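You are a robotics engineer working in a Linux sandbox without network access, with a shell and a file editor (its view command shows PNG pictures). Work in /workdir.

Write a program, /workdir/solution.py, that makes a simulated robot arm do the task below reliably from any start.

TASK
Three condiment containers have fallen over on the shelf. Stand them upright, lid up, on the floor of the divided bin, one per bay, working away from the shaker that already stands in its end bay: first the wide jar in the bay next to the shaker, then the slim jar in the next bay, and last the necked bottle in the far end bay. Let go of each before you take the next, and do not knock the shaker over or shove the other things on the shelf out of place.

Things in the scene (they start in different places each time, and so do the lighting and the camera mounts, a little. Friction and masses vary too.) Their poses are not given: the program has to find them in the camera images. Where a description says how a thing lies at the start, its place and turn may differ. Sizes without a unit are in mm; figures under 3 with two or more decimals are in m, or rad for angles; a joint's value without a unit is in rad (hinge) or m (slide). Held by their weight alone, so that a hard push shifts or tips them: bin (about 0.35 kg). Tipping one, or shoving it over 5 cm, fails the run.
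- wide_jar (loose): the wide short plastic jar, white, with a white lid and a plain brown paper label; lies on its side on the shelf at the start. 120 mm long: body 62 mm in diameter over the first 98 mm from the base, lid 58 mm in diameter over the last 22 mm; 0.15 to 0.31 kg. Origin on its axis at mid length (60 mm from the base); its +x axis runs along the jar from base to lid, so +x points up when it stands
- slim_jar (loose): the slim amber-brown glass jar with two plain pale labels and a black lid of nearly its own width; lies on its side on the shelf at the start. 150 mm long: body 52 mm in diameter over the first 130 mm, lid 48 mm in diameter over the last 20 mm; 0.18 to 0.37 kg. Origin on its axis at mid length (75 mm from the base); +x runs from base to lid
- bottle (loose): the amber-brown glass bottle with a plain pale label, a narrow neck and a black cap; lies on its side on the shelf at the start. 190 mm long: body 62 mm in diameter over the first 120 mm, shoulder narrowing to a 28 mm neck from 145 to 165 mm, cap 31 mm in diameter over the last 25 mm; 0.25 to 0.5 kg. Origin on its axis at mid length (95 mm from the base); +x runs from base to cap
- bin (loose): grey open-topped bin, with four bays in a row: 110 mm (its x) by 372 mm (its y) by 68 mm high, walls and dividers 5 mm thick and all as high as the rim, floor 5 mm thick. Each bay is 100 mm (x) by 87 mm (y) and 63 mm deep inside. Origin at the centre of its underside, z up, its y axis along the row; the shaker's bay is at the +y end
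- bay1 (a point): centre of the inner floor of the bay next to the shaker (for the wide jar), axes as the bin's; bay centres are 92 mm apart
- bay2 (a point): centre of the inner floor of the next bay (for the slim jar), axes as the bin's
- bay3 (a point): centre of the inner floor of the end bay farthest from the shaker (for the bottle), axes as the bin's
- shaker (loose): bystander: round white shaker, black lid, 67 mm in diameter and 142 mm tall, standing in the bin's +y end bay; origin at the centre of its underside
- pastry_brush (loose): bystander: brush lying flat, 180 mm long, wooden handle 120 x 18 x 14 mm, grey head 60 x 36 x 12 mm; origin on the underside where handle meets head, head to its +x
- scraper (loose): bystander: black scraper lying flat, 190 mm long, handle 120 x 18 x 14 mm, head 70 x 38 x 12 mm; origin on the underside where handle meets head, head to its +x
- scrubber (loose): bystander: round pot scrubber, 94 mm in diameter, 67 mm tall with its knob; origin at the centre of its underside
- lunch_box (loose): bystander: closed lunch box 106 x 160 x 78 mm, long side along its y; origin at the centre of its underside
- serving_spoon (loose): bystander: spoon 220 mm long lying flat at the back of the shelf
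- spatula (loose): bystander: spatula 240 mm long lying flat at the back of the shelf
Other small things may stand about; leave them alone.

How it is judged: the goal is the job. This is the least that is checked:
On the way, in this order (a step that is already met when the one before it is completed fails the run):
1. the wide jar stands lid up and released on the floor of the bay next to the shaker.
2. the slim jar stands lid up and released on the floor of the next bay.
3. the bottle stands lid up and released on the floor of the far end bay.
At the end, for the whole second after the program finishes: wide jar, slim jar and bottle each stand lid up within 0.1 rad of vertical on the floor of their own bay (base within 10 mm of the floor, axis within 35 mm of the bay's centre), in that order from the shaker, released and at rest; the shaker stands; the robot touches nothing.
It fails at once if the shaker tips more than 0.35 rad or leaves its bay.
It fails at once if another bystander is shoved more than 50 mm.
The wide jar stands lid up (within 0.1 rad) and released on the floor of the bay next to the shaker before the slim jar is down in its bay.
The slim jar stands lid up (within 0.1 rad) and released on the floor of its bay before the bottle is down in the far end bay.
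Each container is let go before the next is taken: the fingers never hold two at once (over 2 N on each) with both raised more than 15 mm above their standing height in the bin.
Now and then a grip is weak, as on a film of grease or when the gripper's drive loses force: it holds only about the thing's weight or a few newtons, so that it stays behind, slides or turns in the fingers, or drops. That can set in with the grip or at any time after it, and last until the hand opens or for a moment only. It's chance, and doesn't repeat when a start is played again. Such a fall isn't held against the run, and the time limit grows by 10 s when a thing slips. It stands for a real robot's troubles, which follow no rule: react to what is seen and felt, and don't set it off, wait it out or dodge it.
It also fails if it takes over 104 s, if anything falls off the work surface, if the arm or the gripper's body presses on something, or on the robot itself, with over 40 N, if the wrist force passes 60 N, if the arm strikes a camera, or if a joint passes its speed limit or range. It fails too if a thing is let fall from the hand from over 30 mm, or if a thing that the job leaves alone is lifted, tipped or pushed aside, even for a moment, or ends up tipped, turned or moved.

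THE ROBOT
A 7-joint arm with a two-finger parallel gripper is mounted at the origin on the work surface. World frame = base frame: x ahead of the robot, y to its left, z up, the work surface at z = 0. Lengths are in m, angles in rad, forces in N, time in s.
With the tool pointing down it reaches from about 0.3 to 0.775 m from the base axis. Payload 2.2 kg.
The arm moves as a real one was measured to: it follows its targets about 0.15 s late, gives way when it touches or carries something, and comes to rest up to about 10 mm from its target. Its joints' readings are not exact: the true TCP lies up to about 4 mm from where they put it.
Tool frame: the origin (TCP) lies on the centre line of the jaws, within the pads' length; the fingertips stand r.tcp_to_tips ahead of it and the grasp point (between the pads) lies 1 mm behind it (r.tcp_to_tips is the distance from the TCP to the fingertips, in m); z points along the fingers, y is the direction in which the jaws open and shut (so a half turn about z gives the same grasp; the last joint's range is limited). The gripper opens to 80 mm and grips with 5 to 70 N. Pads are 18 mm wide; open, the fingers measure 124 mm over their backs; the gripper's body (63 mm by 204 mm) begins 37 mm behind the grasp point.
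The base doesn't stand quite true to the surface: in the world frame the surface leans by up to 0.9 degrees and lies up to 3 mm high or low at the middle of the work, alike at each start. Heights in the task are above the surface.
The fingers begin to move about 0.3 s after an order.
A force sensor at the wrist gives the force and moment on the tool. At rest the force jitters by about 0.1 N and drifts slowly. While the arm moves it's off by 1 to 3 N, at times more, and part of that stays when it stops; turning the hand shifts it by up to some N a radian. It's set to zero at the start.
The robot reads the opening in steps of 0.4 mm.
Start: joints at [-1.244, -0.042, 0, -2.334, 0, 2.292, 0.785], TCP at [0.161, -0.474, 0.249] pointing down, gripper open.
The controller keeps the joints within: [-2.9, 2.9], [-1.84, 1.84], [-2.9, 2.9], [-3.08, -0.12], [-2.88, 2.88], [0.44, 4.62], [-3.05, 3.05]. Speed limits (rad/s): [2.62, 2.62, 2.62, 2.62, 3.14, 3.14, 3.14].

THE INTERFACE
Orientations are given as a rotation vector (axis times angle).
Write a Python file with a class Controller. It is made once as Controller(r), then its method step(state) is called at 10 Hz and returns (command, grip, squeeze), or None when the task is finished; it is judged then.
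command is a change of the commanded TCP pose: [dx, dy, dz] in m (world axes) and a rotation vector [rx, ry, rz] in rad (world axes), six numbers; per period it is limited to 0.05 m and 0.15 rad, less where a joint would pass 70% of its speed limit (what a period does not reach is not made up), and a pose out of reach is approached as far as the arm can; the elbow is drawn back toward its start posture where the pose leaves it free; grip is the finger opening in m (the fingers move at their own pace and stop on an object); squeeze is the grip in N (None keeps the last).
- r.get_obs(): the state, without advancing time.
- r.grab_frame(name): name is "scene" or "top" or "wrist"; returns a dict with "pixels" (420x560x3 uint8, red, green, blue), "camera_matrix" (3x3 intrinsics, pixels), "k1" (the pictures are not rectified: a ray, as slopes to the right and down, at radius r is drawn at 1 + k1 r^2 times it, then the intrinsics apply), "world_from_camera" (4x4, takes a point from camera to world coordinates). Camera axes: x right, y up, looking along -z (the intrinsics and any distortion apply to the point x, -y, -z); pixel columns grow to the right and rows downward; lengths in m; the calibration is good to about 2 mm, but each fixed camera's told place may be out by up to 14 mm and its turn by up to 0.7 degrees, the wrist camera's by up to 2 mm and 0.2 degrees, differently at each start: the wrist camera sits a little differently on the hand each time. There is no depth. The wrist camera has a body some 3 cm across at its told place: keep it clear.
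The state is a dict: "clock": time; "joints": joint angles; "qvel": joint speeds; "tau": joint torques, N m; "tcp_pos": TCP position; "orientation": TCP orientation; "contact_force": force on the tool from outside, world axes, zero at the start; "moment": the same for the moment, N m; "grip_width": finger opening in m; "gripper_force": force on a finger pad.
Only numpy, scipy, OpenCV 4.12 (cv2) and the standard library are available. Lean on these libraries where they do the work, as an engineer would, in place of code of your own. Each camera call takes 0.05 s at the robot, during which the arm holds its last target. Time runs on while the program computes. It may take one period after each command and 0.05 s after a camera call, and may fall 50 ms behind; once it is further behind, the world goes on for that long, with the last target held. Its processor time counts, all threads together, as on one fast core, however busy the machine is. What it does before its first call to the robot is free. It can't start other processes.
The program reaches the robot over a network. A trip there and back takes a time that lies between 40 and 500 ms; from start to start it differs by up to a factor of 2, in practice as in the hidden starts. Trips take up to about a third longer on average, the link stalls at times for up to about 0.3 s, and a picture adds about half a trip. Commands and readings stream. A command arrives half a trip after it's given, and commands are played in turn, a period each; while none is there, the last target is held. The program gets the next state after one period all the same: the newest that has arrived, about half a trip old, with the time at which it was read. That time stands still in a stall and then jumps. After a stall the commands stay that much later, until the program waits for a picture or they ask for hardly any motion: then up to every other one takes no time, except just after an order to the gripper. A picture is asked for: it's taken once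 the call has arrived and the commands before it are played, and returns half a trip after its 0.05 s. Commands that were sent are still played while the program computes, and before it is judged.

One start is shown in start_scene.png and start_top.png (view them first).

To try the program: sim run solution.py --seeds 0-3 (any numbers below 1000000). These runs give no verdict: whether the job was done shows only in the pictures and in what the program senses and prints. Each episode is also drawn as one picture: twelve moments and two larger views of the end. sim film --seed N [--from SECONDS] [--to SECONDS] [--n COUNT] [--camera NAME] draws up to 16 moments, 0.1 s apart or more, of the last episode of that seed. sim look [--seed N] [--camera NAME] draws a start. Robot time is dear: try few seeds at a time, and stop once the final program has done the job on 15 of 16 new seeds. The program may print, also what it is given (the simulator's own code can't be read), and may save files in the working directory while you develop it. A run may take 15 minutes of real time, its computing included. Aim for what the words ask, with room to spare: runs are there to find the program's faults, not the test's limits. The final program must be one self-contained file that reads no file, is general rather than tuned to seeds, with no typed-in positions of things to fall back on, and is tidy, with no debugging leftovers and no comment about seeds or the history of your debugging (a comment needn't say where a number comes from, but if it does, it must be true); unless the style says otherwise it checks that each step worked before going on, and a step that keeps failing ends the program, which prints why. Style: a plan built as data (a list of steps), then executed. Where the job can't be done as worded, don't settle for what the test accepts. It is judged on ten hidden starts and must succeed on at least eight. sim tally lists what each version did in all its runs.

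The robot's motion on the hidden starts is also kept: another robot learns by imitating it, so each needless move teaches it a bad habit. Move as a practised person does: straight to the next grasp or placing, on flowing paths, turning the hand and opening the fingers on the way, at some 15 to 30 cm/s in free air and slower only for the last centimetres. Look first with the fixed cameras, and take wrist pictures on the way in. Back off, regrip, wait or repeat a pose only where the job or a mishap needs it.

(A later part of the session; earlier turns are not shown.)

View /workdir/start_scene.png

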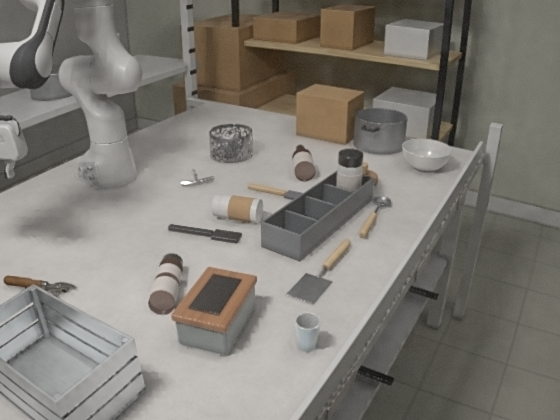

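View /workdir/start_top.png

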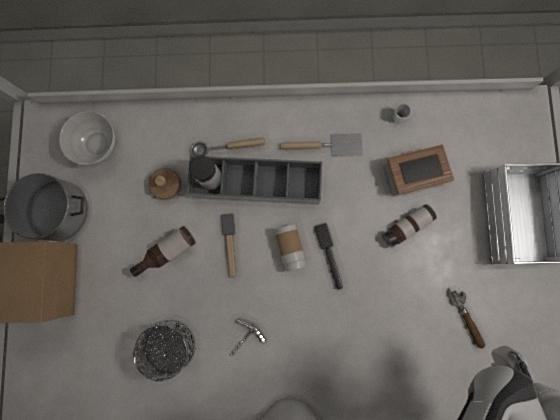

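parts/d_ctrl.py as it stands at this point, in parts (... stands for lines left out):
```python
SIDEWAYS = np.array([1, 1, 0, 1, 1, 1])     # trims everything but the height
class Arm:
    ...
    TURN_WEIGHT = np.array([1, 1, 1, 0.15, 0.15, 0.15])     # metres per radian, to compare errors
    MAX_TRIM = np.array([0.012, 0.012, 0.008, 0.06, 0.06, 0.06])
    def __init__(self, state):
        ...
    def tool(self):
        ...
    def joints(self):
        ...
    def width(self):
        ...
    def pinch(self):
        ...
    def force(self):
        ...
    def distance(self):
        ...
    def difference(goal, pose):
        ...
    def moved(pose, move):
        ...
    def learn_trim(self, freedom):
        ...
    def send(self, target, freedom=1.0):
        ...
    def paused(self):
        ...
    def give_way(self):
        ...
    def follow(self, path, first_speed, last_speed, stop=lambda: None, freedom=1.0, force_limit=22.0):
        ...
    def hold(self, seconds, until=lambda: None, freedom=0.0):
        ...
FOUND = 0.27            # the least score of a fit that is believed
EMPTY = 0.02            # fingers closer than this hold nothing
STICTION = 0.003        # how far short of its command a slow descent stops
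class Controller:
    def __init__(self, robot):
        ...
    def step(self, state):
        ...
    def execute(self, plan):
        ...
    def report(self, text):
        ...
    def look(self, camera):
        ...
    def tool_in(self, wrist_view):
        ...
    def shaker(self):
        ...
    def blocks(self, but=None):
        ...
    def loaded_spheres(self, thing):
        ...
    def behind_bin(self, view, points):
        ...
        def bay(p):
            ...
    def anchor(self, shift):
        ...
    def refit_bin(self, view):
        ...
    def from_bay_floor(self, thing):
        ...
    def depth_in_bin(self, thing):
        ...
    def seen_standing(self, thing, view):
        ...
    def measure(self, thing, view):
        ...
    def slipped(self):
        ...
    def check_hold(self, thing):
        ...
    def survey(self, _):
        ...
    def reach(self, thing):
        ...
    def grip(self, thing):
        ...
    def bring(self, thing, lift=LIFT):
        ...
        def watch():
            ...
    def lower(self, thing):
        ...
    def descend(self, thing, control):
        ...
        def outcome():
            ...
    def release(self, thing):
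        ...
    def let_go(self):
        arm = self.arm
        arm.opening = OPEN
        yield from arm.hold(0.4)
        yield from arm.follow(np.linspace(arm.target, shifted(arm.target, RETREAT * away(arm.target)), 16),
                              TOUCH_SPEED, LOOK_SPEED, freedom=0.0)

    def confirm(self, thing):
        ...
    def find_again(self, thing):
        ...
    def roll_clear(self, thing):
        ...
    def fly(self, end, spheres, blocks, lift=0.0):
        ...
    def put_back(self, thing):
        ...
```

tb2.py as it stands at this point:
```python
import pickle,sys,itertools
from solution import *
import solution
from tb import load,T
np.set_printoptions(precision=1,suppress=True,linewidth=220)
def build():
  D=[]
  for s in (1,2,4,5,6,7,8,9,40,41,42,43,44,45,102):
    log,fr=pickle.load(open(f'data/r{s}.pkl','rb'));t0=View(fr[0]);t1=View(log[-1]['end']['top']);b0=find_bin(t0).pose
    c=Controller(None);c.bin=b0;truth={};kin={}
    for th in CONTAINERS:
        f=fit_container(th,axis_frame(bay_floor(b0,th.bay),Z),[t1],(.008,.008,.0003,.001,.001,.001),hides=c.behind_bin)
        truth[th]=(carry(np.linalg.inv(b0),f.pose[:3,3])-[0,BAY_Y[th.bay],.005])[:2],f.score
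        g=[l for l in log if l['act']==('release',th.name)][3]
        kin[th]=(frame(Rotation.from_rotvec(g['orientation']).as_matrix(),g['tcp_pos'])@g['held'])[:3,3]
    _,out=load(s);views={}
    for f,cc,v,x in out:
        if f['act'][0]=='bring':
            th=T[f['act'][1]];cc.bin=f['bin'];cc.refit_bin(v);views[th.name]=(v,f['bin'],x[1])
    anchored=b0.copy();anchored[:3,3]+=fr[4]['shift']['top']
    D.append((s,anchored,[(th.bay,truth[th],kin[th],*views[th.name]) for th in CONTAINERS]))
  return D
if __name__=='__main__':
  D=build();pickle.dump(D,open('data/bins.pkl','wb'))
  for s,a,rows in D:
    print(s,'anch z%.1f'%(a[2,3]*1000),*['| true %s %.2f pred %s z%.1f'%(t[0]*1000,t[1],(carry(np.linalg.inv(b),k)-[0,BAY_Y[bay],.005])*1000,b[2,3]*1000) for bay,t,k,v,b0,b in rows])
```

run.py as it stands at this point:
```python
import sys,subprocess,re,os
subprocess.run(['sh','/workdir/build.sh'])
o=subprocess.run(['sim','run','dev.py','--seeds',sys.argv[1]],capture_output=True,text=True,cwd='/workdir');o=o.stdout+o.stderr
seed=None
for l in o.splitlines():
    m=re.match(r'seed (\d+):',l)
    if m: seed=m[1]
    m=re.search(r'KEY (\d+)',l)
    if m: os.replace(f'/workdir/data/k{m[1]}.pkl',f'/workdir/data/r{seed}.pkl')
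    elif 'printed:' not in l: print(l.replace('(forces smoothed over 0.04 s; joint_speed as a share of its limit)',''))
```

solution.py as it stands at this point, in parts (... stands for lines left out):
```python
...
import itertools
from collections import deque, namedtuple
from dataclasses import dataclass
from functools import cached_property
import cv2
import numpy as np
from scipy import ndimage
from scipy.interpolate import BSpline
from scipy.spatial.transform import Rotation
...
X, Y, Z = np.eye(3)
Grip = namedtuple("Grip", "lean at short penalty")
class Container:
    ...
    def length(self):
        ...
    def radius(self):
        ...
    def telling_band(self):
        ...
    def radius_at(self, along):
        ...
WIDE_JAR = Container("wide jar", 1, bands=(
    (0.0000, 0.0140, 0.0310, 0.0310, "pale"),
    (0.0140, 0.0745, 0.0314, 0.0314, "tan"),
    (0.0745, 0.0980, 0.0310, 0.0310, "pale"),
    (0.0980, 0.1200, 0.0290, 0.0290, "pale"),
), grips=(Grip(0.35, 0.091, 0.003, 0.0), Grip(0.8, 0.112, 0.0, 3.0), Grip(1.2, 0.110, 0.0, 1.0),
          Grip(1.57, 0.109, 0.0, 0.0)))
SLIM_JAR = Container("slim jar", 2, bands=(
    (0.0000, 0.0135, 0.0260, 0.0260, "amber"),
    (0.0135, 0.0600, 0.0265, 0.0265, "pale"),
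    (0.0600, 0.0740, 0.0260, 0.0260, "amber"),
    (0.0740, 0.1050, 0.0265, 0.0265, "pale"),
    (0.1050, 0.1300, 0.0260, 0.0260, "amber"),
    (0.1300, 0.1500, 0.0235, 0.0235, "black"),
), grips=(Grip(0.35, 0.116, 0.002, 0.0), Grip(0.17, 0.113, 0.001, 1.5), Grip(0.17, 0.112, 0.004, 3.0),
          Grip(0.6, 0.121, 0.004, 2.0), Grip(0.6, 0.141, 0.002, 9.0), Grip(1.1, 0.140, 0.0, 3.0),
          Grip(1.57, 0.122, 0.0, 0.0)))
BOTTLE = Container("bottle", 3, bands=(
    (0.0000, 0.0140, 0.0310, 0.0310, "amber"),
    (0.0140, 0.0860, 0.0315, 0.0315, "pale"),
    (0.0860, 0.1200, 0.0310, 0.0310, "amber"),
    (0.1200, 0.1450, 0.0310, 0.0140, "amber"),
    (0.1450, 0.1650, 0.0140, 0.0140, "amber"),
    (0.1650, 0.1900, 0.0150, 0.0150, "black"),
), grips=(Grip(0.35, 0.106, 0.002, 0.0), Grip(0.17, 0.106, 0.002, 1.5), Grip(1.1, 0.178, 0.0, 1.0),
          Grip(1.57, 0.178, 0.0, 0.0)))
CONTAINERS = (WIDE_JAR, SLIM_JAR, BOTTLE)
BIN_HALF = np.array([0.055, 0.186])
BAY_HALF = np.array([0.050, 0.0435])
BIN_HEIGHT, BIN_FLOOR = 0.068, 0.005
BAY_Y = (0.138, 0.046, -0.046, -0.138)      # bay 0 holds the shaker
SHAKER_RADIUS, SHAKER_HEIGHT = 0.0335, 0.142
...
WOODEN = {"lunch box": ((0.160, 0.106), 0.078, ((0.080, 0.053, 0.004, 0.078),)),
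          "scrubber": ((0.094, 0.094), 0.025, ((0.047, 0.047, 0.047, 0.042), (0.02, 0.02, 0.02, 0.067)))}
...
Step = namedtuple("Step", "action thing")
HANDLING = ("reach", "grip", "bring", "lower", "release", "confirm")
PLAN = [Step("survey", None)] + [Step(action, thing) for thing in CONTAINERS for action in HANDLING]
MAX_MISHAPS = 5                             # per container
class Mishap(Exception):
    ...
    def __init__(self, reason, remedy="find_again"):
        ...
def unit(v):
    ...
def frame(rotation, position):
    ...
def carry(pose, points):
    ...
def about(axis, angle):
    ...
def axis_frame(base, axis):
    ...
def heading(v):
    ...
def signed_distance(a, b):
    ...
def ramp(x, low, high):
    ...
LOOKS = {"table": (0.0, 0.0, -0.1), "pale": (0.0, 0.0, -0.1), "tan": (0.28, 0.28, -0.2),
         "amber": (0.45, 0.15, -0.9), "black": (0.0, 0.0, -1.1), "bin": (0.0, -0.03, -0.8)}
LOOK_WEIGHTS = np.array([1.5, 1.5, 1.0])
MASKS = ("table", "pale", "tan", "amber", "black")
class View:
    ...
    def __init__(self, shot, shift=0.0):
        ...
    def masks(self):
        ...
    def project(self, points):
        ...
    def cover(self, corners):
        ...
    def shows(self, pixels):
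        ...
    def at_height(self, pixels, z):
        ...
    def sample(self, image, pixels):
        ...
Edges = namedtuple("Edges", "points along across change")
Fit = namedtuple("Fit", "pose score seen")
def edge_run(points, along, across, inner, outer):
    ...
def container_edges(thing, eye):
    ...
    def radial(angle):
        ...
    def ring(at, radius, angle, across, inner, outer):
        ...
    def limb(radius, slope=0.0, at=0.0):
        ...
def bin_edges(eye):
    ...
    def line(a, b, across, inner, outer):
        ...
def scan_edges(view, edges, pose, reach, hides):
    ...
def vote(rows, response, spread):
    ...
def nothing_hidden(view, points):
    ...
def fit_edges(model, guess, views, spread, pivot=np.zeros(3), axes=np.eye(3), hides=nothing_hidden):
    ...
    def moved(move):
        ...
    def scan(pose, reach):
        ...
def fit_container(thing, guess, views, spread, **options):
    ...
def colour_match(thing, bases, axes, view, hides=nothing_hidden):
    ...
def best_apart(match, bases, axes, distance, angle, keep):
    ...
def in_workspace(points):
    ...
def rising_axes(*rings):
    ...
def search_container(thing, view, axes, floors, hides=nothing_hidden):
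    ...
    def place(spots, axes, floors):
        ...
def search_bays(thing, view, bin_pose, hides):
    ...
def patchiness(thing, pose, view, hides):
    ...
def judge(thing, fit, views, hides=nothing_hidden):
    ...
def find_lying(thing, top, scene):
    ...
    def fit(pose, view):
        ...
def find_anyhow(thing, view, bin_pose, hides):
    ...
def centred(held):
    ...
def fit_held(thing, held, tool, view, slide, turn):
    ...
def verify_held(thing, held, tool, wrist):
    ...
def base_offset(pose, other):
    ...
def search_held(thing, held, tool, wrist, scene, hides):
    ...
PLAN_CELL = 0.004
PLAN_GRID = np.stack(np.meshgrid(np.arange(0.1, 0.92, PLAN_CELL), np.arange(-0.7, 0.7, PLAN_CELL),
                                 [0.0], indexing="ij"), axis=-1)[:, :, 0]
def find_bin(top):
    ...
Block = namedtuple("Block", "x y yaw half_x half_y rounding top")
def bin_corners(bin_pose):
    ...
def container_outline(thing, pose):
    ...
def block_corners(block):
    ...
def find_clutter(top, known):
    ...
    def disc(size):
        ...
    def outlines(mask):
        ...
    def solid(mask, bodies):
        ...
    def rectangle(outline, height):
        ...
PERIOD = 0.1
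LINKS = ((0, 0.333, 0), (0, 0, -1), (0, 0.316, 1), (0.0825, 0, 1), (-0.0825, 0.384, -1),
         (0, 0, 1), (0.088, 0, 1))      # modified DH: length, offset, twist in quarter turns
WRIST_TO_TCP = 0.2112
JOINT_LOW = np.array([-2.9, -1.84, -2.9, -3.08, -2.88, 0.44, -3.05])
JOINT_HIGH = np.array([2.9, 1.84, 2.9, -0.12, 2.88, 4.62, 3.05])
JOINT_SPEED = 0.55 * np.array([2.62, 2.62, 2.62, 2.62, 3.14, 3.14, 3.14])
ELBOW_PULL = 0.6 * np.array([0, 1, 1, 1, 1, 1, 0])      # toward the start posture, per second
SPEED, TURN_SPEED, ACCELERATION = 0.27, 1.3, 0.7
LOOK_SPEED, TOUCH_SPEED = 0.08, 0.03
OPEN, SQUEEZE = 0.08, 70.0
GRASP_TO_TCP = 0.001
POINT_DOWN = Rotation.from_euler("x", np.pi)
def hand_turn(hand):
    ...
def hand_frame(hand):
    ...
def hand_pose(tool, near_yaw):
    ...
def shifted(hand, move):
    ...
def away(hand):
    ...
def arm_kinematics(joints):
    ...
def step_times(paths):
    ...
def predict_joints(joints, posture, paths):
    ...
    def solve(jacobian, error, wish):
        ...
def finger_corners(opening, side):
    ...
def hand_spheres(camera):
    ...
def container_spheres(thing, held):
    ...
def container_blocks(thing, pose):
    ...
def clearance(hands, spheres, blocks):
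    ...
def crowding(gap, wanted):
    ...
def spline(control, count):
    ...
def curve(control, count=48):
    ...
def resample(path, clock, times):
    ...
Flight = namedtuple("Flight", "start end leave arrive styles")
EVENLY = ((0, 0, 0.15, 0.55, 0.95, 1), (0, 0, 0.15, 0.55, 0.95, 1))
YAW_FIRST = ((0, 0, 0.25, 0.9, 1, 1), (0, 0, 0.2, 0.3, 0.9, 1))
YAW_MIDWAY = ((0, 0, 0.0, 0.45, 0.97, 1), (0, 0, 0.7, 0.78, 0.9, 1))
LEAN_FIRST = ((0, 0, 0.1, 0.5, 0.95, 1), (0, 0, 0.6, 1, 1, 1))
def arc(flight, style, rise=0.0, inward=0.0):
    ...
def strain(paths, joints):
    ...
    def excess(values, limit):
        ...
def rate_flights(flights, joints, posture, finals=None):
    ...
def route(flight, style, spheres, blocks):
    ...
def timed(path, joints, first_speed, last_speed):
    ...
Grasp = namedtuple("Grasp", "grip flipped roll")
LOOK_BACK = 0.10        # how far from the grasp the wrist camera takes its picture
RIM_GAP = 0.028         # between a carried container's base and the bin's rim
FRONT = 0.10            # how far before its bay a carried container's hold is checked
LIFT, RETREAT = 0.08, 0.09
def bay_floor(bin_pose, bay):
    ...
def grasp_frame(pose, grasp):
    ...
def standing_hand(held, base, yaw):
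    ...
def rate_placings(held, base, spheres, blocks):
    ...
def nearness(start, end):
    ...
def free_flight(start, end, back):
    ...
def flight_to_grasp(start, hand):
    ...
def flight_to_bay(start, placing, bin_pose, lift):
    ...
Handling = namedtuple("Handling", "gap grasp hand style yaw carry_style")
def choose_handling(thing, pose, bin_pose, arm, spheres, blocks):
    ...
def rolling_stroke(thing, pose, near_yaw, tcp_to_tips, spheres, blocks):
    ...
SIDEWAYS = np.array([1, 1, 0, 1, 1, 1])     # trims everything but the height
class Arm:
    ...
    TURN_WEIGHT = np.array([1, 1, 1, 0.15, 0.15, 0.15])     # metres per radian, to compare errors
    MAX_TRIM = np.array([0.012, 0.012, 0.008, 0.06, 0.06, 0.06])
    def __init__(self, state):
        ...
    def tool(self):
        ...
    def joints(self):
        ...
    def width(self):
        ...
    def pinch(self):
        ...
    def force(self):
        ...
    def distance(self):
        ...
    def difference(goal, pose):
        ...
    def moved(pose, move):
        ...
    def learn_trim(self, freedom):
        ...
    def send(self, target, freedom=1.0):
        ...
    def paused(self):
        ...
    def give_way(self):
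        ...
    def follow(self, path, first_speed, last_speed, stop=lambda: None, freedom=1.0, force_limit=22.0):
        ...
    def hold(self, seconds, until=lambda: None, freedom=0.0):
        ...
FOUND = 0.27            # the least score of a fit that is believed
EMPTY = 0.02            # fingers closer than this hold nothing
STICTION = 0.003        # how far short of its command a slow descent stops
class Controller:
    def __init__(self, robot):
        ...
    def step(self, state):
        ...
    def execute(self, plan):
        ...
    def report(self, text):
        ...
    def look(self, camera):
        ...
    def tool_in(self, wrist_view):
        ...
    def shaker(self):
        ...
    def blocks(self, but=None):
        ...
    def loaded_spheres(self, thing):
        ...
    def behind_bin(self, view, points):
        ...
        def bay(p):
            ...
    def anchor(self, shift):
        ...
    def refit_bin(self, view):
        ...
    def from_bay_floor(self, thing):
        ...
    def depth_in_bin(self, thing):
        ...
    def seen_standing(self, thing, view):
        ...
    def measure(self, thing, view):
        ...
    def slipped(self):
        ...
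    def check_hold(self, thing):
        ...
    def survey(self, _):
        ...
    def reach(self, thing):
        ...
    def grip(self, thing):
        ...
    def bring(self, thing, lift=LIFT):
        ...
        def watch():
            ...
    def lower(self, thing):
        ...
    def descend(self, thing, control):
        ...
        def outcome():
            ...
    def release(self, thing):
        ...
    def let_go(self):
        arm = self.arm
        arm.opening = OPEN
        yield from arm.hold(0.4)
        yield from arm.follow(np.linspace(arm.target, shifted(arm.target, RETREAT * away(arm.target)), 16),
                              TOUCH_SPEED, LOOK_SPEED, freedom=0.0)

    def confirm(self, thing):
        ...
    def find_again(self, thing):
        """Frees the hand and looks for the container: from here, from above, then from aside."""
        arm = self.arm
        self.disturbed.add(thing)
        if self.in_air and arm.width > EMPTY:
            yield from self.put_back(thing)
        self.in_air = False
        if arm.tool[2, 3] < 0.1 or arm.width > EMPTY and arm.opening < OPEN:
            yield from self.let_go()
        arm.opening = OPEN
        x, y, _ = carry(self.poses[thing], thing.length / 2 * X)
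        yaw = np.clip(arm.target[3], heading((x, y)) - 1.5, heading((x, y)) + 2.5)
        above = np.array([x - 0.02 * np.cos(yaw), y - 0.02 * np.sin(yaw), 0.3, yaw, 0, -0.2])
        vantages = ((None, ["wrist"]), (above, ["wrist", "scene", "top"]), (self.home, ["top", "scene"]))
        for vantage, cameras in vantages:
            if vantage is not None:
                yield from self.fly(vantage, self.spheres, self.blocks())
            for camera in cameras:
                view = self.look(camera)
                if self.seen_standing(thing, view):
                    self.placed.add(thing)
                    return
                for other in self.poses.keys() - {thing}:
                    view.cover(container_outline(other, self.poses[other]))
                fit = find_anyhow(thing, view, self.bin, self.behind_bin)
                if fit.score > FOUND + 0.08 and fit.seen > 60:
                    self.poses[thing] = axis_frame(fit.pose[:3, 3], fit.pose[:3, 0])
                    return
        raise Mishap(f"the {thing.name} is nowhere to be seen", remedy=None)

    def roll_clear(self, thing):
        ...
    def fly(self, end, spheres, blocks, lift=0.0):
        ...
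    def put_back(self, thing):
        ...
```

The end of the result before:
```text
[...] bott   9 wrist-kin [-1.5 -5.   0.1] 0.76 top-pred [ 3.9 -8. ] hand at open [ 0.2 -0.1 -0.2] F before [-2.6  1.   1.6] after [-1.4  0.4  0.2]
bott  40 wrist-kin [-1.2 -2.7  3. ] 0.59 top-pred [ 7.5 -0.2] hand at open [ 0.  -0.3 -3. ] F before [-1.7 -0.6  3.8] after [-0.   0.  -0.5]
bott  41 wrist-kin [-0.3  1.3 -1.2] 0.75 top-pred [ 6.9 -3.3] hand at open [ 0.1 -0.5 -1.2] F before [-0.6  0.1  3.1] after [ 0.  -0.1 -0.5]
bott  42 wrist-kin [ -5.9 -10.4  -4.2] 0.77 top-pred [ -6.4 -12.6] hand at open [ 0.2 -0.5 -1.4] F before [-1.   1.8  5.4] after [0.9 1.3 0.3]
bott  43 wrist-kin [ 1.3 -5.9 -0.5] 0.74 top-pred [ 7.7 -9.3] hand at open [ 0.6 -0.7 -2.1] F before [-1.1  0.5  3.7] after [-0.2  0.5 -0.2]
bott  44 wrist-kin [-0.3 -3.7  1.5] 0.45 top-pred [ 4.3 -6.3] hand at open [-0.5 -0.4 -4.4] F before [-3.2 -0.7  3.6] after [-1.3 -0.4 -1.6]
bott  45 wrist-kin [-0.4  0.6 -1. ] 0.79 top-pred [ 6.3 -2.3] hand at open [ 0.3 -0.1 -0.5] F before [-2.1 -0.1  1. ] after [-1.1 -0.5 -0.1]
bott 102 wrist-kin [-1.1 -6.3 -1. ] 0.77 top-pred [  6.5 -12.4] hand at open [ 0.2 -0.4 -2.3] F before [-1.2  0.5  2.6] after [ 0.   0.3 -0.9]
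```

```bash
cd /workdir && cat > tb5.py <<'E'
import pickle,sys,itertools
from solution import *
np.set_printoptions(precision=0,suppress=True,linewidth=220)
for th in (WIDE_JAR,BOTTLE):
  for s in sys.argv[1:]:
    log,fr=pickle.load(open(f'data/r{s}.pkl','rb'))
    i=[i for i,l in enumerate(log) if l['act']==('release',th.name)];G=log[i[3]:i[-1]+6]
    T0=frame(Rotation.from_rotvec(G[0]['orientation']).as_matrix(),G[0]['tcp_pos'])
    P=carry(np.linalg.inv(T0),np.array([l['tcp_pos'] for l in G]))*1000
    print(th.name[:4],s,' '.join('(%.0f,%.0f,%.0f w%.0f)'%(*p,l['grip_width']*1000) for p,l in zip(P[2:],G[2:]) if p[2]>-70))
E
python3 tb5.py 1 2 5 6 7 40 42 45
```

```text
wide 1 (-2,0,0 w65) (-4,0,1 w75) (-4,1,0 w79) (-3,3,-7 w80) (-1,8,-20 w80) (7,10,-40 w80)
wide 2 (-0,0,0 w63) (-3,-0,1 w72) (-4,-0,1 w79) (-4,3,-2 w80) (-3,8,-10 w80) (4,14,-26 w80)
wide 5 (-1,0,0 w64) (-3,1,0 w73) (-4,1,-0 w79) (-3,4,-5 w80) (-1,9,-14 w80) (5,16,-31 w80)
wide 6 (0,-0,0 w60) (-2,0,0 w68) (-3,-0,1 w76) (-3,1,-0 w80) (-3,5,-6 w80) (-2,8,-12 w80)
wide 7 (-0,0,0 w60) (-0,0,0 w60) (-1,0,0 w63) (-6,-0,1 w74) (-7,0,1 w79) (-6,4,-3 w80)
wide 40 (-0,-0,-0 w60) (-3,-0,0 w69) (-5,-1,1 w77) (-5,1,0 w80) (-5,4,-4 w80) (-1,10,-17 w80)
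wide 42 (0,-0,-0 w60) (-2,0,0 w66) (-4,0,1 w74) (-5,1,-0 w79) (-4,4,-8 w80) (0,8,-22 w80)
wide 45 (-0,0,0 w63) (-1,0,0 w65) (-1,0,0 w65) (-4,2,-1 w80) (-4,3,-2 w80) (-4,5,-4 w80)
bott 1 (-0,0,-0 w66) (-1,1,-0 w76) (-1,1,-2 w79) (-0,4,-7 w80) (1,9,-18 w80) (8,13,-35 w80)
bott 2 (-0,0,-0 w61) (-3,-0,0 w70) (-5,-0,1 w78) (-4,1,-2 w80) (-3,6,-9 w80) (1,13,-22 w80)
bott 5 (-0,0,0 w61) (-3,0,0 w72) (-4,0,1 w79) (-3,3,-1 w80) (-1,8,-8 w80) (6,16,-24 w80)
bott 6 (-0,0,-0 w62) (-1,1,0 w70) (-1,1,-0 w79) (-0,3,-4 w80) (0,7,-13 w80) (5,13,-27 w80)
bott 7 (-0,0,0 w61) (-4,-0,1 w71) (-6,-0,1 w78) (-6,1,0 w80) (-4,7,-6 w80) (-0,12,-14 w80)
bott 40 (-0,-0,0 w60) (-0,-0,0 w60) (-0,0,0 w62) (-3,0,1 w69) (-5,0,1 w78) (-4,2,-3 w80)
bott 42 (0,1,0 w60) (-1,1,1 w65) (-4,0,2 w75) (-4,2,1 w79) (-4,5,-3 w80) (-0,12,-13 w80)
bott 45 (-0,0,0 w67) (-1,1,0 w75) (-1,1,-1 w79) (1,4,-8 w80) (3,8,-19 w80) (9,12,-36 w80)
```

```bash
cd /workdir && python3 - <<'E'
p='parts/d_ctrl.py';s=open(p).read()
a='''        yield from arm.hold(0.4)
        yield from arm.follow(np.linspace(arm.target, shifted(arm.target, RETREAT'''
assert s.count(a)==1
s=s.replace(a,'''        yield from arm.hold(0.4)
        arm.trim[:2] *= -0.7        # the joints' friction pulls the other way on the way back
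        yield from arm.follow(np.linspace(arm.target, shifted(arm.target, RETREAT''')
open(p,'w').write(s)
E
cat > fault.py <<'E'
FAULTS=[]
_ex=Controller.execute
def _ex2(s,plan):
    yield from _ex(s,plan)
    s._act=('extra','bottle')
    for y in (0.04,-0.09):
        p=carry(s.bin,np.array([-0.05,y,0.3]))
        yield from s.fly(np.r_[p,0,0,0],s.spheres,s.blocks()); yield from s.arm.hold(.5); s.look('wrist')
Controller.execute=_ex2
E
python3 run.py 46,47; python3 tb5.py 46 47
cat > tb6.py <<'E'
import pickle,sys
from solution import *
np.set_printoptions(precision=1,suppress=True,linewidth=220)
T={c.name:c for c in CONTAINERS};ims=[]
for s in sys.argv[1:]:
    log,fr=pickle.load(open(f'data/r{s}.pkl','rb'))
    for f in [f for f in fr if f['act'][0]=='extra']:
        c=Controller(None);v=View(f);v2=View(f);c.poses={T[n]:p for n,p in f['poses'].items()};c.placed=set(CONTAINERS);c.bin=f['bin'];c.refit_bin(v2)
        b=fit_edges(bin_edges,c.bin,[v2],(.005,.005,.003,.004,.004,.015));c.bin=b.pose;im=np.clip(f['pixels'][...,::-1]*1.3,0,255).astype(np.uint8)
        o='%s bin %.2f z%.1f'%(s,b.score,b.pose[2,3]*1000)
        for p in v.project(carry(b.pose,bin_edges(carry(np.linalg.inv(b.pose),v.eye)).points))[::2]: cv2.circle(im,tuple(np.round(p*16).astype(int)),12,(0,255,255),-1,cv2.LINE_AA,4)
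        for th in CONTAINERS:
            ft=fit_container(th,axis_frame(bay_floor(c.bin,th.bay),Z),[v],(.008,.008,.001,.003,.003,.01),hides=c.behind_bin)
            g=[l for l in log if l['act']==('release',th.name)][3];k=(frame(Rotation.from_rotvec(g['orientation']).as_matrix(),g['tcp_pos'])@g['held'])[:3,3]
            used=[x for x in fr if x['act']==('confirm',th.name)][0]['bin']
            o+=' | true %s %.2f pred %s'%((ft.pose[:3,3]-bay_floor(c.bin,th.bay))[:2]*1000,ft.score,(k-bay_floor(used,th.bay))[:2]*1000)
        print(o);ims.append(im)
cv2.imwrite('m3.png',np.vstack([np.hstack(ims[i:i+2]) for i in range(0,len(ims),2)]))
E
python3 tb6.py 46 47
```

View /workdir/m3.png

```text
seed 46: ran (42.5 s, 0.46 s of it while the program computed)
  peaks : {'wrist_N': 5.93, 'joint_speed': 0.55}
      plan wide jar gap 24.6 (0.35, 0.091, 0.003, 0.0) (0, 0) [0.46 0.31 0.03 2.99 0.   0.35] yaw 1.2
      plan slim jar gap 19.7 (0.35, 0.116, 0.002, 0.0) (0, 0) [ 0.47 -0.    0.03 -1.75 -0.    0.35] yaw 1.2
      plan bottle gap 19.0 (0.35, 0.106, 0.002, 0.0) (0, 0.1) [ 0.41 -0.28  0.03  1.26  0.1   0.35] yaw 0.6
    35.7 s: all three containers stand in their bays
seed 47: ran (38.79 s, 0.2 s of it while the program computed)
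  peaks : {'wrist_N': 5.51, 'joint_speed': 0.57}
      plan wide jar gap 24.6 (0.35, 0.091, 0.003, 0.0) (0, 0) [ 0.45  0.27  0.03 -1.94  0.    0.35] yaw 1.4
      plan slim jar gap 17.9 (0.17, 0.113, 0.001, 1.5) (0, 0) [ 0.48  0.02  0.02  2.85 -0.    0.17] yaw 1.0
      plan bottle gap 22.1 (0.35, 0.106, 0.002, 0.0) (0, 0) [ 0.42 -0.32  0.03  1.11 -0.    0.35] yaw 0.8
    32.4 s: all three containers stand in their bays
seed 46 drawn, picture: /workdir/pics/film_64_46.png
seed 47 drawn, picture: /workdir/pics/film_64_47.png
2 run
wide 46 (-0,0,0 w60) (-2,0,0 w66) (-5,0,1 w76) (-7,-1,-1 w80) (-8,-0,-8 w80) (-4,3,-24 w80)
wide 47 (-1,-0,0 w65) (-3,-1,1 w74) (-6,-1,-1 w79) (-7,0,-7 w80) (-4,2,-18 w80) (4,5,-35 w80)
bott 46 (0,1,0 w60) (-3,0,1 w68) (-7,-1,2 w77) (-10,-4,-1 w80) (-12,-5,-10 w80) (-6,-1,-25 w80)
bott 47 (-1,0,1 w64) (-4,-0,2 w73) (-6,-2,2 w79) (-10,-6,-4 w80) (-8,-3,-16 w80) (2,2,-36 w80)
46 bin 0.74 z3.2 | true [ 3.8 -0.5] 0.53 pred [0.7 3.1] | true [ 5.4 -1.3] 0.59 pred [1.3 2.7] | true [5.6 0.2] 0.58 pred [ 4.8 -0.4]
46 bin 0.79 z3.2 | true [4.2 0.1] 0.60 pred [0.7 3.1] | true [5.5 0.1] 0.64 pred [1.3 2.7] | true [6.4 1. ] 0.76 pred [ 4.8 -0.4]
47 bin 0.68 z1.7 | true [ 6.7 -0.4] 0.68 pred [1.9 2.7] | true [ 5.4 -1.8] 0.55 pred [2.4 3.9] | true [ 7.7 -2.4] 0.58 pred [ 4.4 -0.3]
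47 bin 0.71 z1.4 | true [6.2 0.2] 0.62 pred [1.9 2.7] | true [ 5.3 -0.3] 0.63 pred [2.4 3.9] | true [ 7.8 -2.4] 0.67 pred [ 4.4 -0.3]
```

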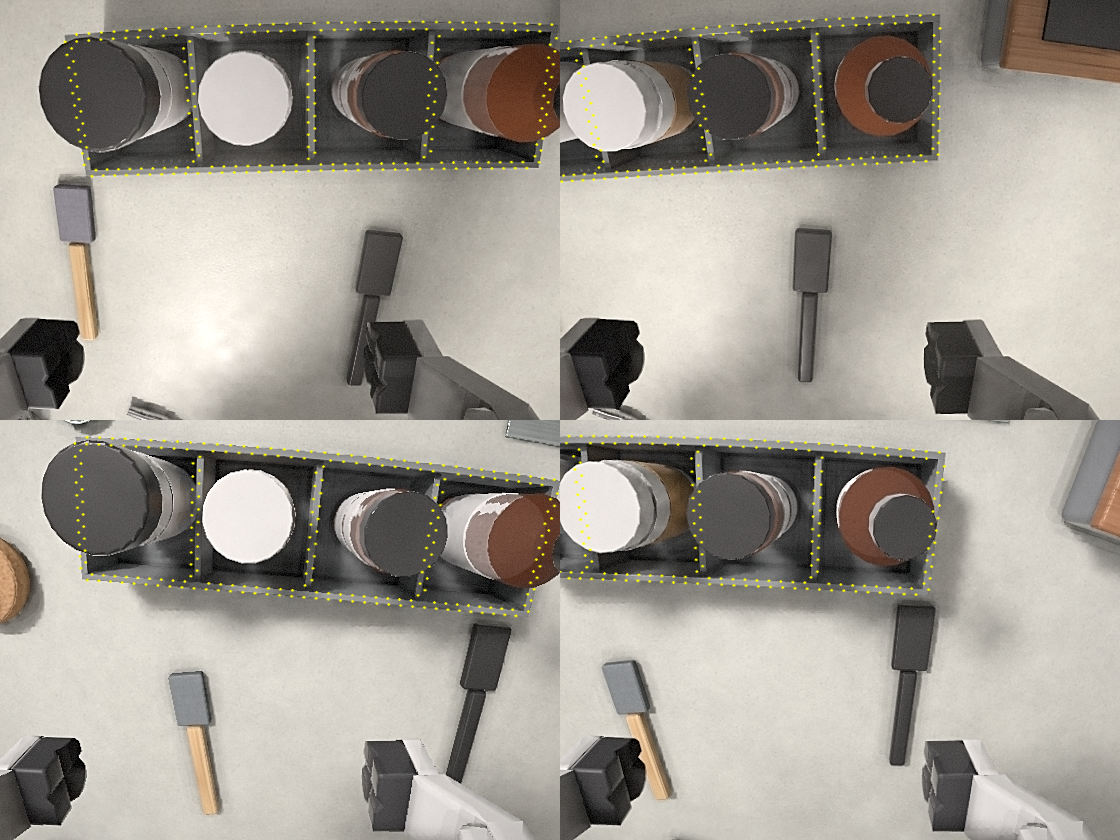

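```bash
cd /workdir && python3 - <<'E'
p='parts/d_ctrl.py';s=open(p).read()
a='''        arm.opening = OPEN
        yield from arm.hold(0.4)
        arm.trim[:2]'''
assert s.count(a)==1
s=s.replace(a,'''        arm.opening = OPEN
        arm.trim[2] = 0.0           # stops pressing down, so that the freed hand does not sink
        arm.target = shifted(arm.target, (arm.tool[2, 3] - 0.002 - arm.target[2]) * Z)
        yield from arm.hold(0.4)
        arm.trim[:2]''')
open(p,'w').write(s)
E
echo "FAULTS=[]" > fault.py; python3 run.py 48; python3 tb5.py 48; python3 - <<'E'
import pickle
log,fr=pickle.load(open('/workdir/data/r48.pkl','rb'))
for n in ('wide jar','slim jar','bottle'):
    print(' '.join('z%.1f F%.1f w%.0f |'%(l['tcp_pos'][2]*1000,l['contact_force'][2],l['grip_width']*1000) for l in log if l['act']==('release',n)))
E
python3 -m pyflakes solution.py; awk 'length>110' solution.py
```

```text
seed 48: ran (33.52 s, 0.31 s of it while the program computed)
  peaks : {'wrist_N': 5.85, 'joint_speed': 0.58}
      plan wide jar gap 15.2 (0.35, 0.091, 0.003, 0.0) (0, -0.1) [ 0.56  0.26  0.03  1.02 -0.1   0.35] yaw 1.4
      plan slim jar gap 12.9 (0.35, 0.116, 0.002, 0.0) (0, -0.1) [ 0.47 -0.26  0.03  2.39 -0.1   0.35] yaw 1.2
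      plan bottle gap 7.7 (0.35, 0.106, 0.002, 0.0) (0, -0.32) [ 0.5  -0.05  0.03  1.29 -0.32  0.35] yaw 0.8
    31.5 s: all three containers stand in their bays
seed 48 drawn, picture: /workdir/pics/film_65_48.png
1 run
wide 48 (0,1,-0 w64) (1,1,-0 w71) (1,1,-2 w79) (-1,-0,-7 w80) (-1,1,-17 w80) (7,4,-36 w80)
bott 48 (0,1,0 w64) (1,1,1 w71) (0,1,-1 w79) (-4,-3,-7 w80) (-4,-2,-17 w80) (6,3,-38 w80)
z103.7 F4.5 w60 | z103.6 F3.7 w60 | z103.5 F4.4 w60 | z103.6 F1.1 w60 | z103.6 F-0.8 w60 | z103.7 F0.1 w64 | z104.4 F0.6 w71 | z105.0 F0.5 w79 | z104.9 F-0.5 w80 | z108.4 F-1.7 w80 |
z124.0 F1.6 w50 | z123.9 F0.5 w50 | z123.7 F3.0 w50 | z123.7 F0.5 w50 | z123.8 F-0.7 w50 | z123.8 F0.4 w53 | z124.5 F0.8 w60 | z125.1 F0.7 w68 | z123.8 F-1.7 w79 | z127.7 F-0.3 w80 |
z117.5 F0.5 w60 | z117.3 F2.7 w60 | z117.3 F3.6 w60 | z117.6 F0.7 w60 | z117.7 F0.4 w60 | z117.8 F0.1 w64 | z118.3 F0.6 w71 | z118.1 F1.2 w79 | z116.1 F-1.4 w80 | z119.5 F-0.7 w80 |
```

```bash
cd /workdir && md5sum solution.py && sim run solution.py --seeds 200-203 | sed 's/(forces smoothed over 0.04 s; joint_speed as a share of its limit)//' | grep -v "printed:\|drawn"; sim tally | tail -1
```

```text
967e35add4ad7744c225bf196891c30b  solution.py
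seed 200: ran (32.56 s, 0.38 s of it while the program computed)
  peaks : {'wrist_N': 6.24, 'joint_speed': 0.55}
    30.7 s: all three containers stand in their bays
seed 201: ran (33.77 s, 0.61 s of it while the program computed)
  peaks : {'wrist_N': 6.64, 'joint_speed': 0.54}
    32.1 s: all three containers stand in their bays
seed 202: ran (35.03 s, 0.38 s of it while the program computed)
  peaks : {'wrist_N': 5.65, 'joint_speed': 0.54}
    33.3 s: all three containers stand in their bays
seed 203: ran (35.32 s, 0.42 s of it while the program computed)
  peaks : {'wrist_N': 5.61, 'joint_speed': 0.55}
    33.7 s: all three containers stand in their bays
4 run
version 20, solution.py as it stands: 4 runs, on seeds 200-203; peak wrist force 7 N, highest fall 0 mm, largest shift of a thing to be left alone 0 mm
```

```bash
cd /workdir && sim run solution.py --seeds 204-207 | sed 's/(forces smoothed over 0.04 s; joint_speed as a share of its limit)//' | grep -v "printed:\|drawn"; sim tally | tail -1
cat > ends.py <<'E'
import sys,glob,os,cv2,numpy as np
ims=[]
for s in sys.argv[1:]:
    im=cv2.imread(max(glob.glob(f'/workdir/pics/film_*_{s}.png'),key=os.path.getmtime))[675:]
    im=cv2.resize(im,None,fx=.75,fy=.75,interpolation=cv2.INTER_AREA);cv2.putText(im,s,(380,30),0,.9,(0,255,255),2);ims.append(im)
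cv2.imwrite('m.png',np.vstack([np.hstack(ims[i:i+2]) for i in range(0,len(ims),2)]))
E
python3 ends.py 200 201 202 203 204 205 206 207
```

View /workdir/m.png

```text
seed 204: ran (32.65 s, 0.42 s of it while the program computed)
  peaks : {'wrist_N': 6.39, 'joint_speed': 0.57}
    31.0 s: all three containers stand in their bays
seed 205: ran (37.73 s, 0.43 s of it while the program computed)
  peaks : {'wrist_N': 7.55, 'joint_speed': 0.57}
    36.1 s: all three containers stand in their bays
seed 206: ran (37.99 s, 0.37 s of it while the program computed)
  peaks : {'wrist_N': 6.41, 'joint_speed': 0.59}
    36.2 s: all three containers stand in their bays
seed 207: ran (34.08 s, 0.37 s of it while the program computed)
  peaks : {'wrist_N': 6.37, 'joint_speed': 0.53}
    32.4 s: all three containers stand in their bays
4 run
version 20, solution.py as it stands: 8 runs, on seeds 200-207; peak wrist force 8 N, highest fall 0 mm, largest shift of a thing to be left alone 0 mm
```

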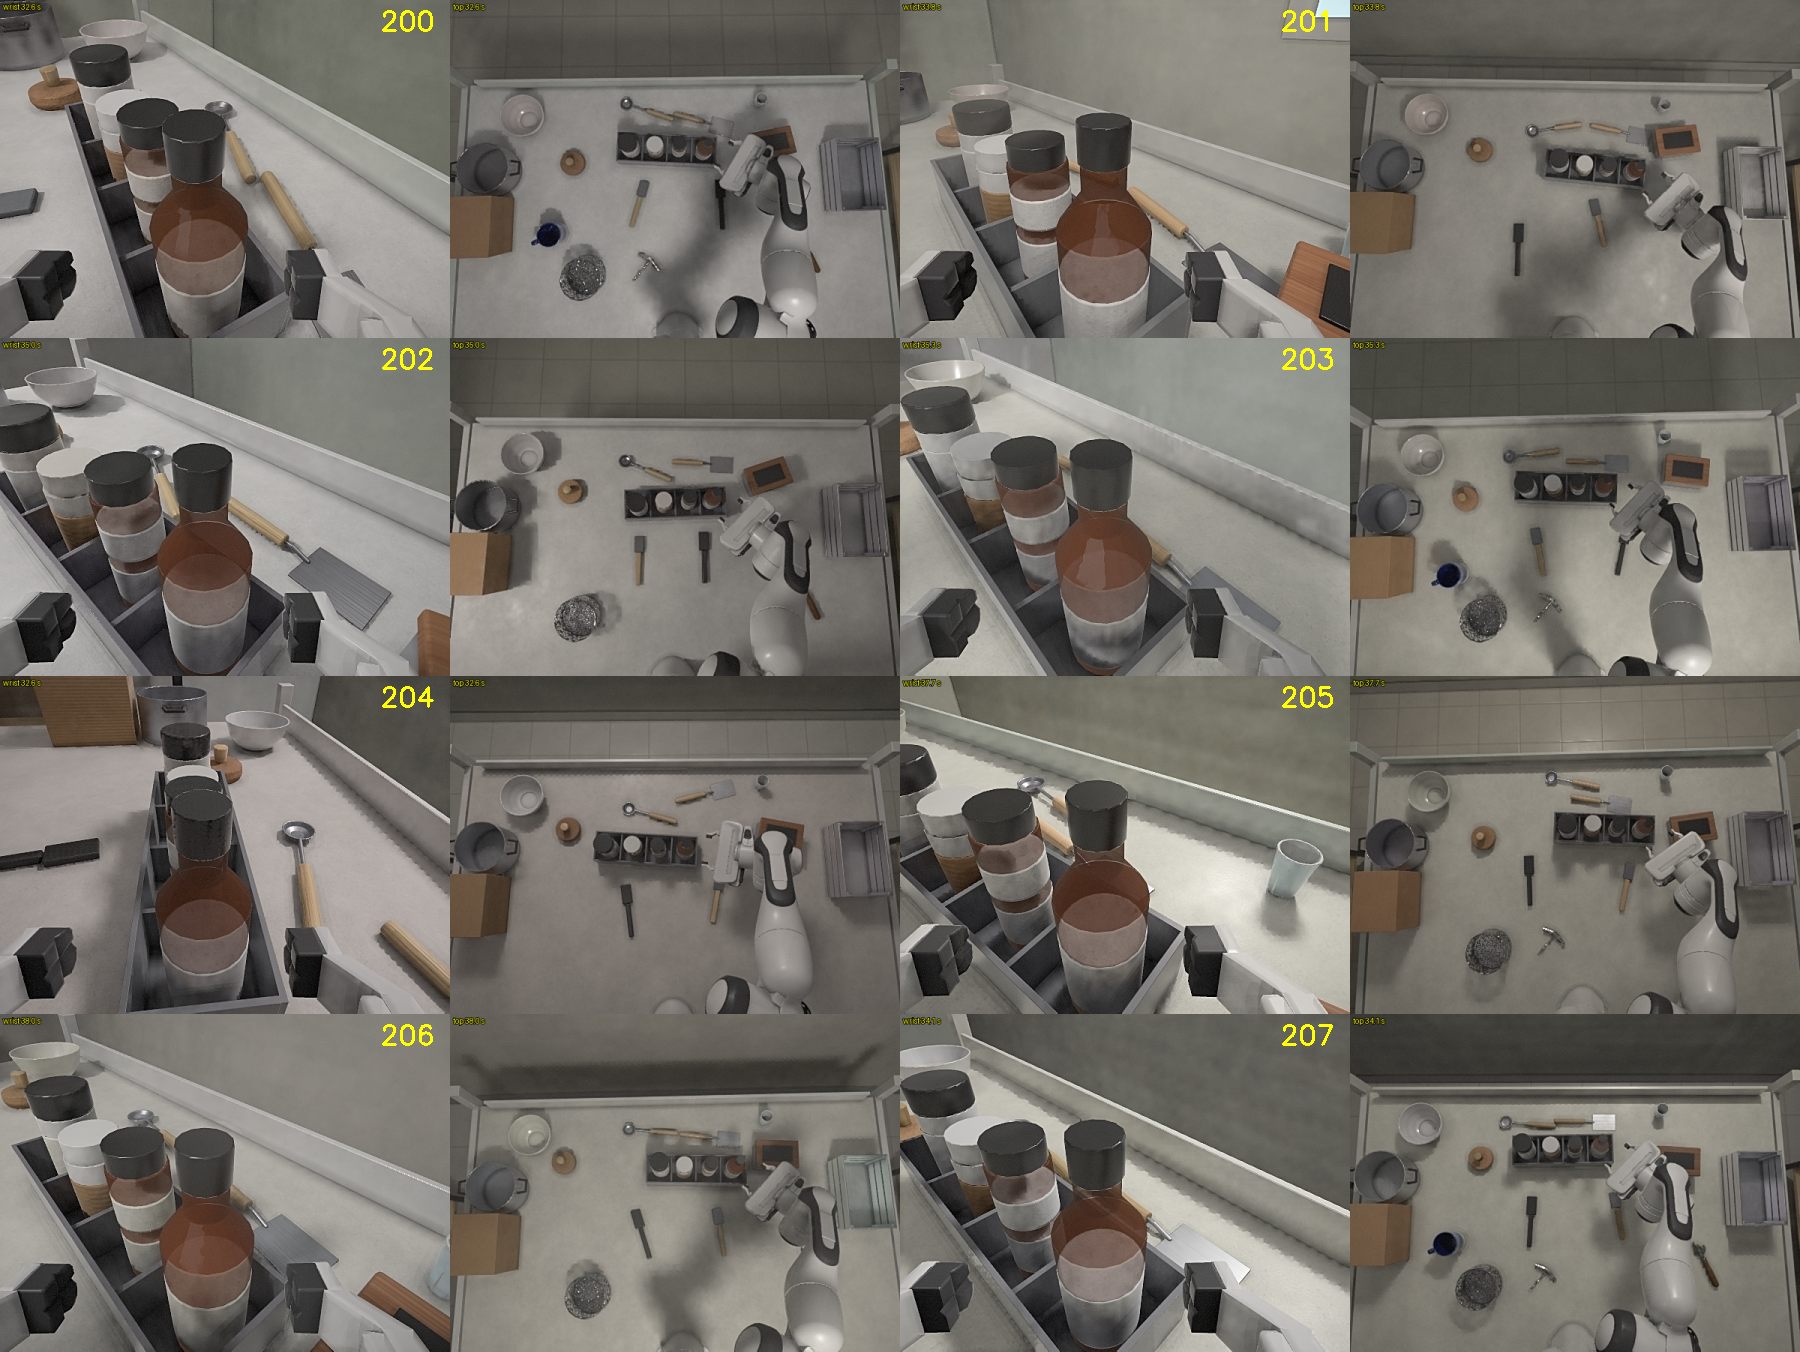

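```bash
cd /workdir && for r in 208-211 212-215; do sim run solution.py --seeds $r | sed 's/(forces smoothed over 0.04 s; joint_speed as a share of its limit)//' | grep -v "printed:\|drawn"; done; sim tally; python3 ends.py 208 209 210 211 212 213 214 215; md5sum solution.py
```

View /workdir/m.png

```text
seed 208: ran (31.81 s, 0.28 s of it while the program computed)
  peaks : {'wrist_N': 6.66, 'joint_speed': 0.54}
    30.0 s: all three containers stand in their bays
seed 209: ran (37.05 s, 0.19 s of it while the program computed)
  peaks : {'wrist_N': 5.21, 'joint_speed': 0.54}
    35.4 s: all three containers stand in their bays
seed 210: ran (31.18 s, 0.3 s of it while the program computed)
  peaks : {'wrist_N': 6.63, 'joint_speed': 0.55}
    29.4 s: all three containers stand in their bays
seed 211: ran (39.19 s, 0.23 s of it while the program computed)
  peaks : {'wrist_N': 5.56, 'joint_speed': 0.55}
    37.4 s: all three containers stand in their bays
4 run
seed 212: ran (35.87 s, 0.34 s of it while the program computed)
  peaks : {'wrist_N': 5.32, 'joint_speed': 0.54}
    20.2 s: the slim jar has moved in the fingers, by 13 mm at its base
    34.3 s: all three containers stand in their bays
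seed 213: ran (34.59 s, 0.3 s of it while the program computed)
  peaks : {'wrist_N': 4.42, 'joint_speed': 0.57}
    32.9 s: all three containers stand in their bays
seed 214: ran (36.98 s, 0.42 s of it while the program computed)
  peaks : {'wrist_N': 6.39, 'joint_speed': 0.53}
    35.4 s: all three containers stand in their bays
seed 215: ran (35.18 s, 0.32 s of it while the program computed)
  peaks : {'wrist_N': 5.21, 'joint_speed': 0.55}
    33.5 s: all three containers stand in their bays
4 run
versions 1-8: 42 runs
version 9, dev.py: 1 runs, on seeds 31; peak wrist force 5 N, highest fall 19 mm, largest shift of a thing to be left alone 0 mm
version 10, dev.py: 2 runs, on seeds 32-33; peak wrist force 60 N, highest fall 65 mm, largest shift of a thing to be left alone 120 mm
version 11, dev.py: 1 runs, on seeds 33; peak wrist force 17 N, highest fall 39 mm, largest shift of a thing to be left alone 28 mm
version 12, dev.py: 2 runs, on seeds 34-35; peak wrist force 31 N, highest fall 54 mm, largest shift of a thing to be left alone 3 mm
version 13, dev.py: 2 runs, on seeds 34-35; peak wrist force 20 N, highest fall 64 mm, largest shift of a thing to be left alone 2 mm
version 14, dev.py: 4 runs, on seeds 40-43; peak wrist force 6 N, highest fall 0 mm, largest shift of a thing to be left alone 0 mm
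version 15, solution.py: 4 runs, on seeds 100-103; peak wrist force 31 N, highest fall 0 mm, largest shift of a thing to be left alone 2 mm
version 16, dev.py: 1 runs, on seeds 102; peak wrist force 6 N, highest fall 0 mm, largest shift of a thing to be left alone 0 mm
version 17, dev.py: 3 runs, on seeds 44-45,102; peak wrist force 6 N, highest fall 0 mm, largest shift of a thing to be left alone 0 mm
version 18, dev.py: 2 runs, on seeds 46-47; peak wrist force 6 N, highest fall 0 mm, largest shift of a thing to be left alone 0 mm
version 19, dev.py: 1 runs, on seeds 48; peak wrist force 6 N, highest fall 0 mm, largest shift of a thing to be left alone 0 mm
version 20, solution.py as it stands: 16 runs, on seeds 200-215; peak wrist force 8 N, highest fall 0 mm, largest shift of a thing to be left alone 0 mm
967e35add4ad7744c225bf196891c30b  solution.py
```

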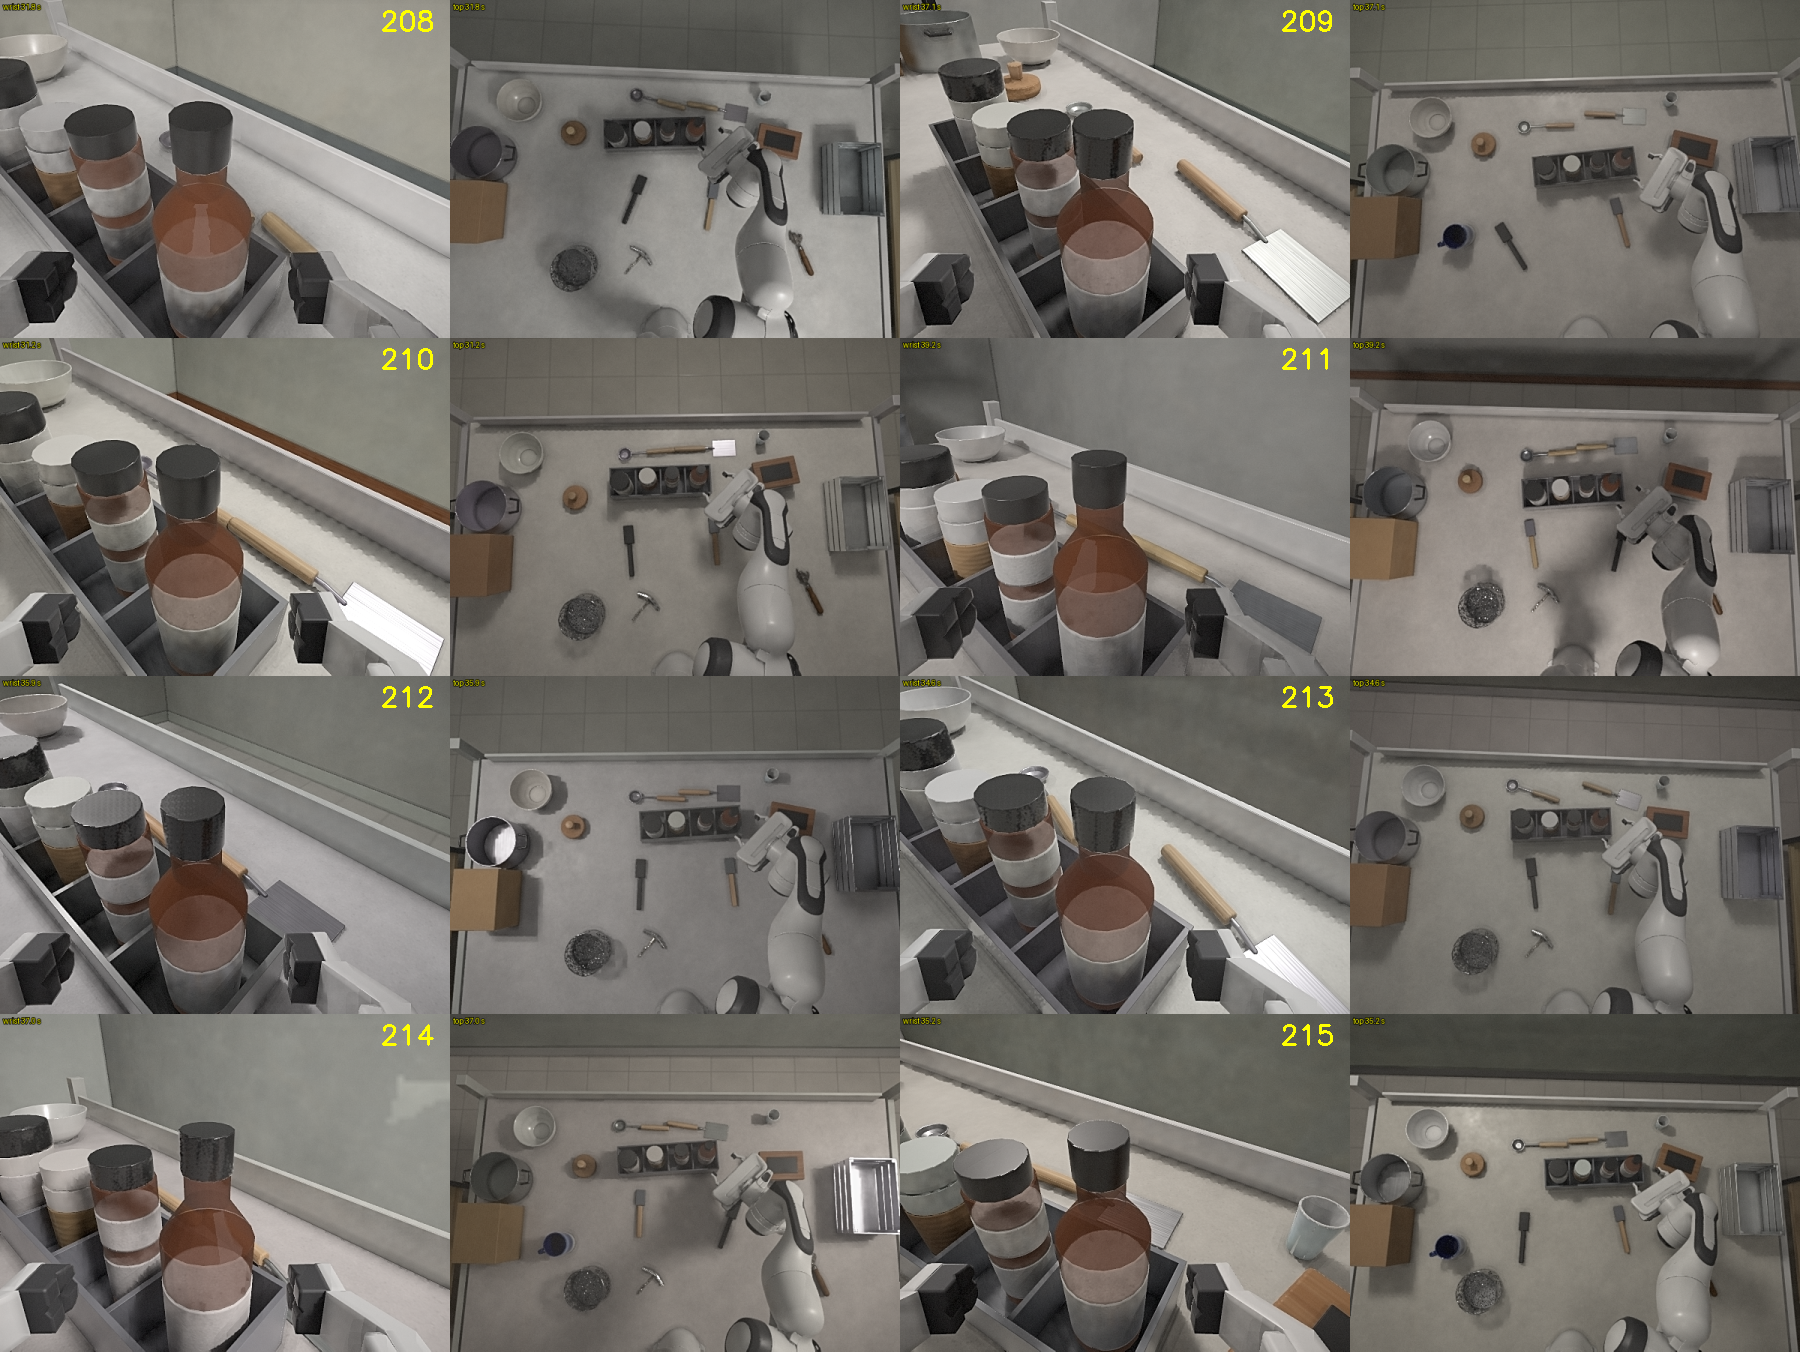

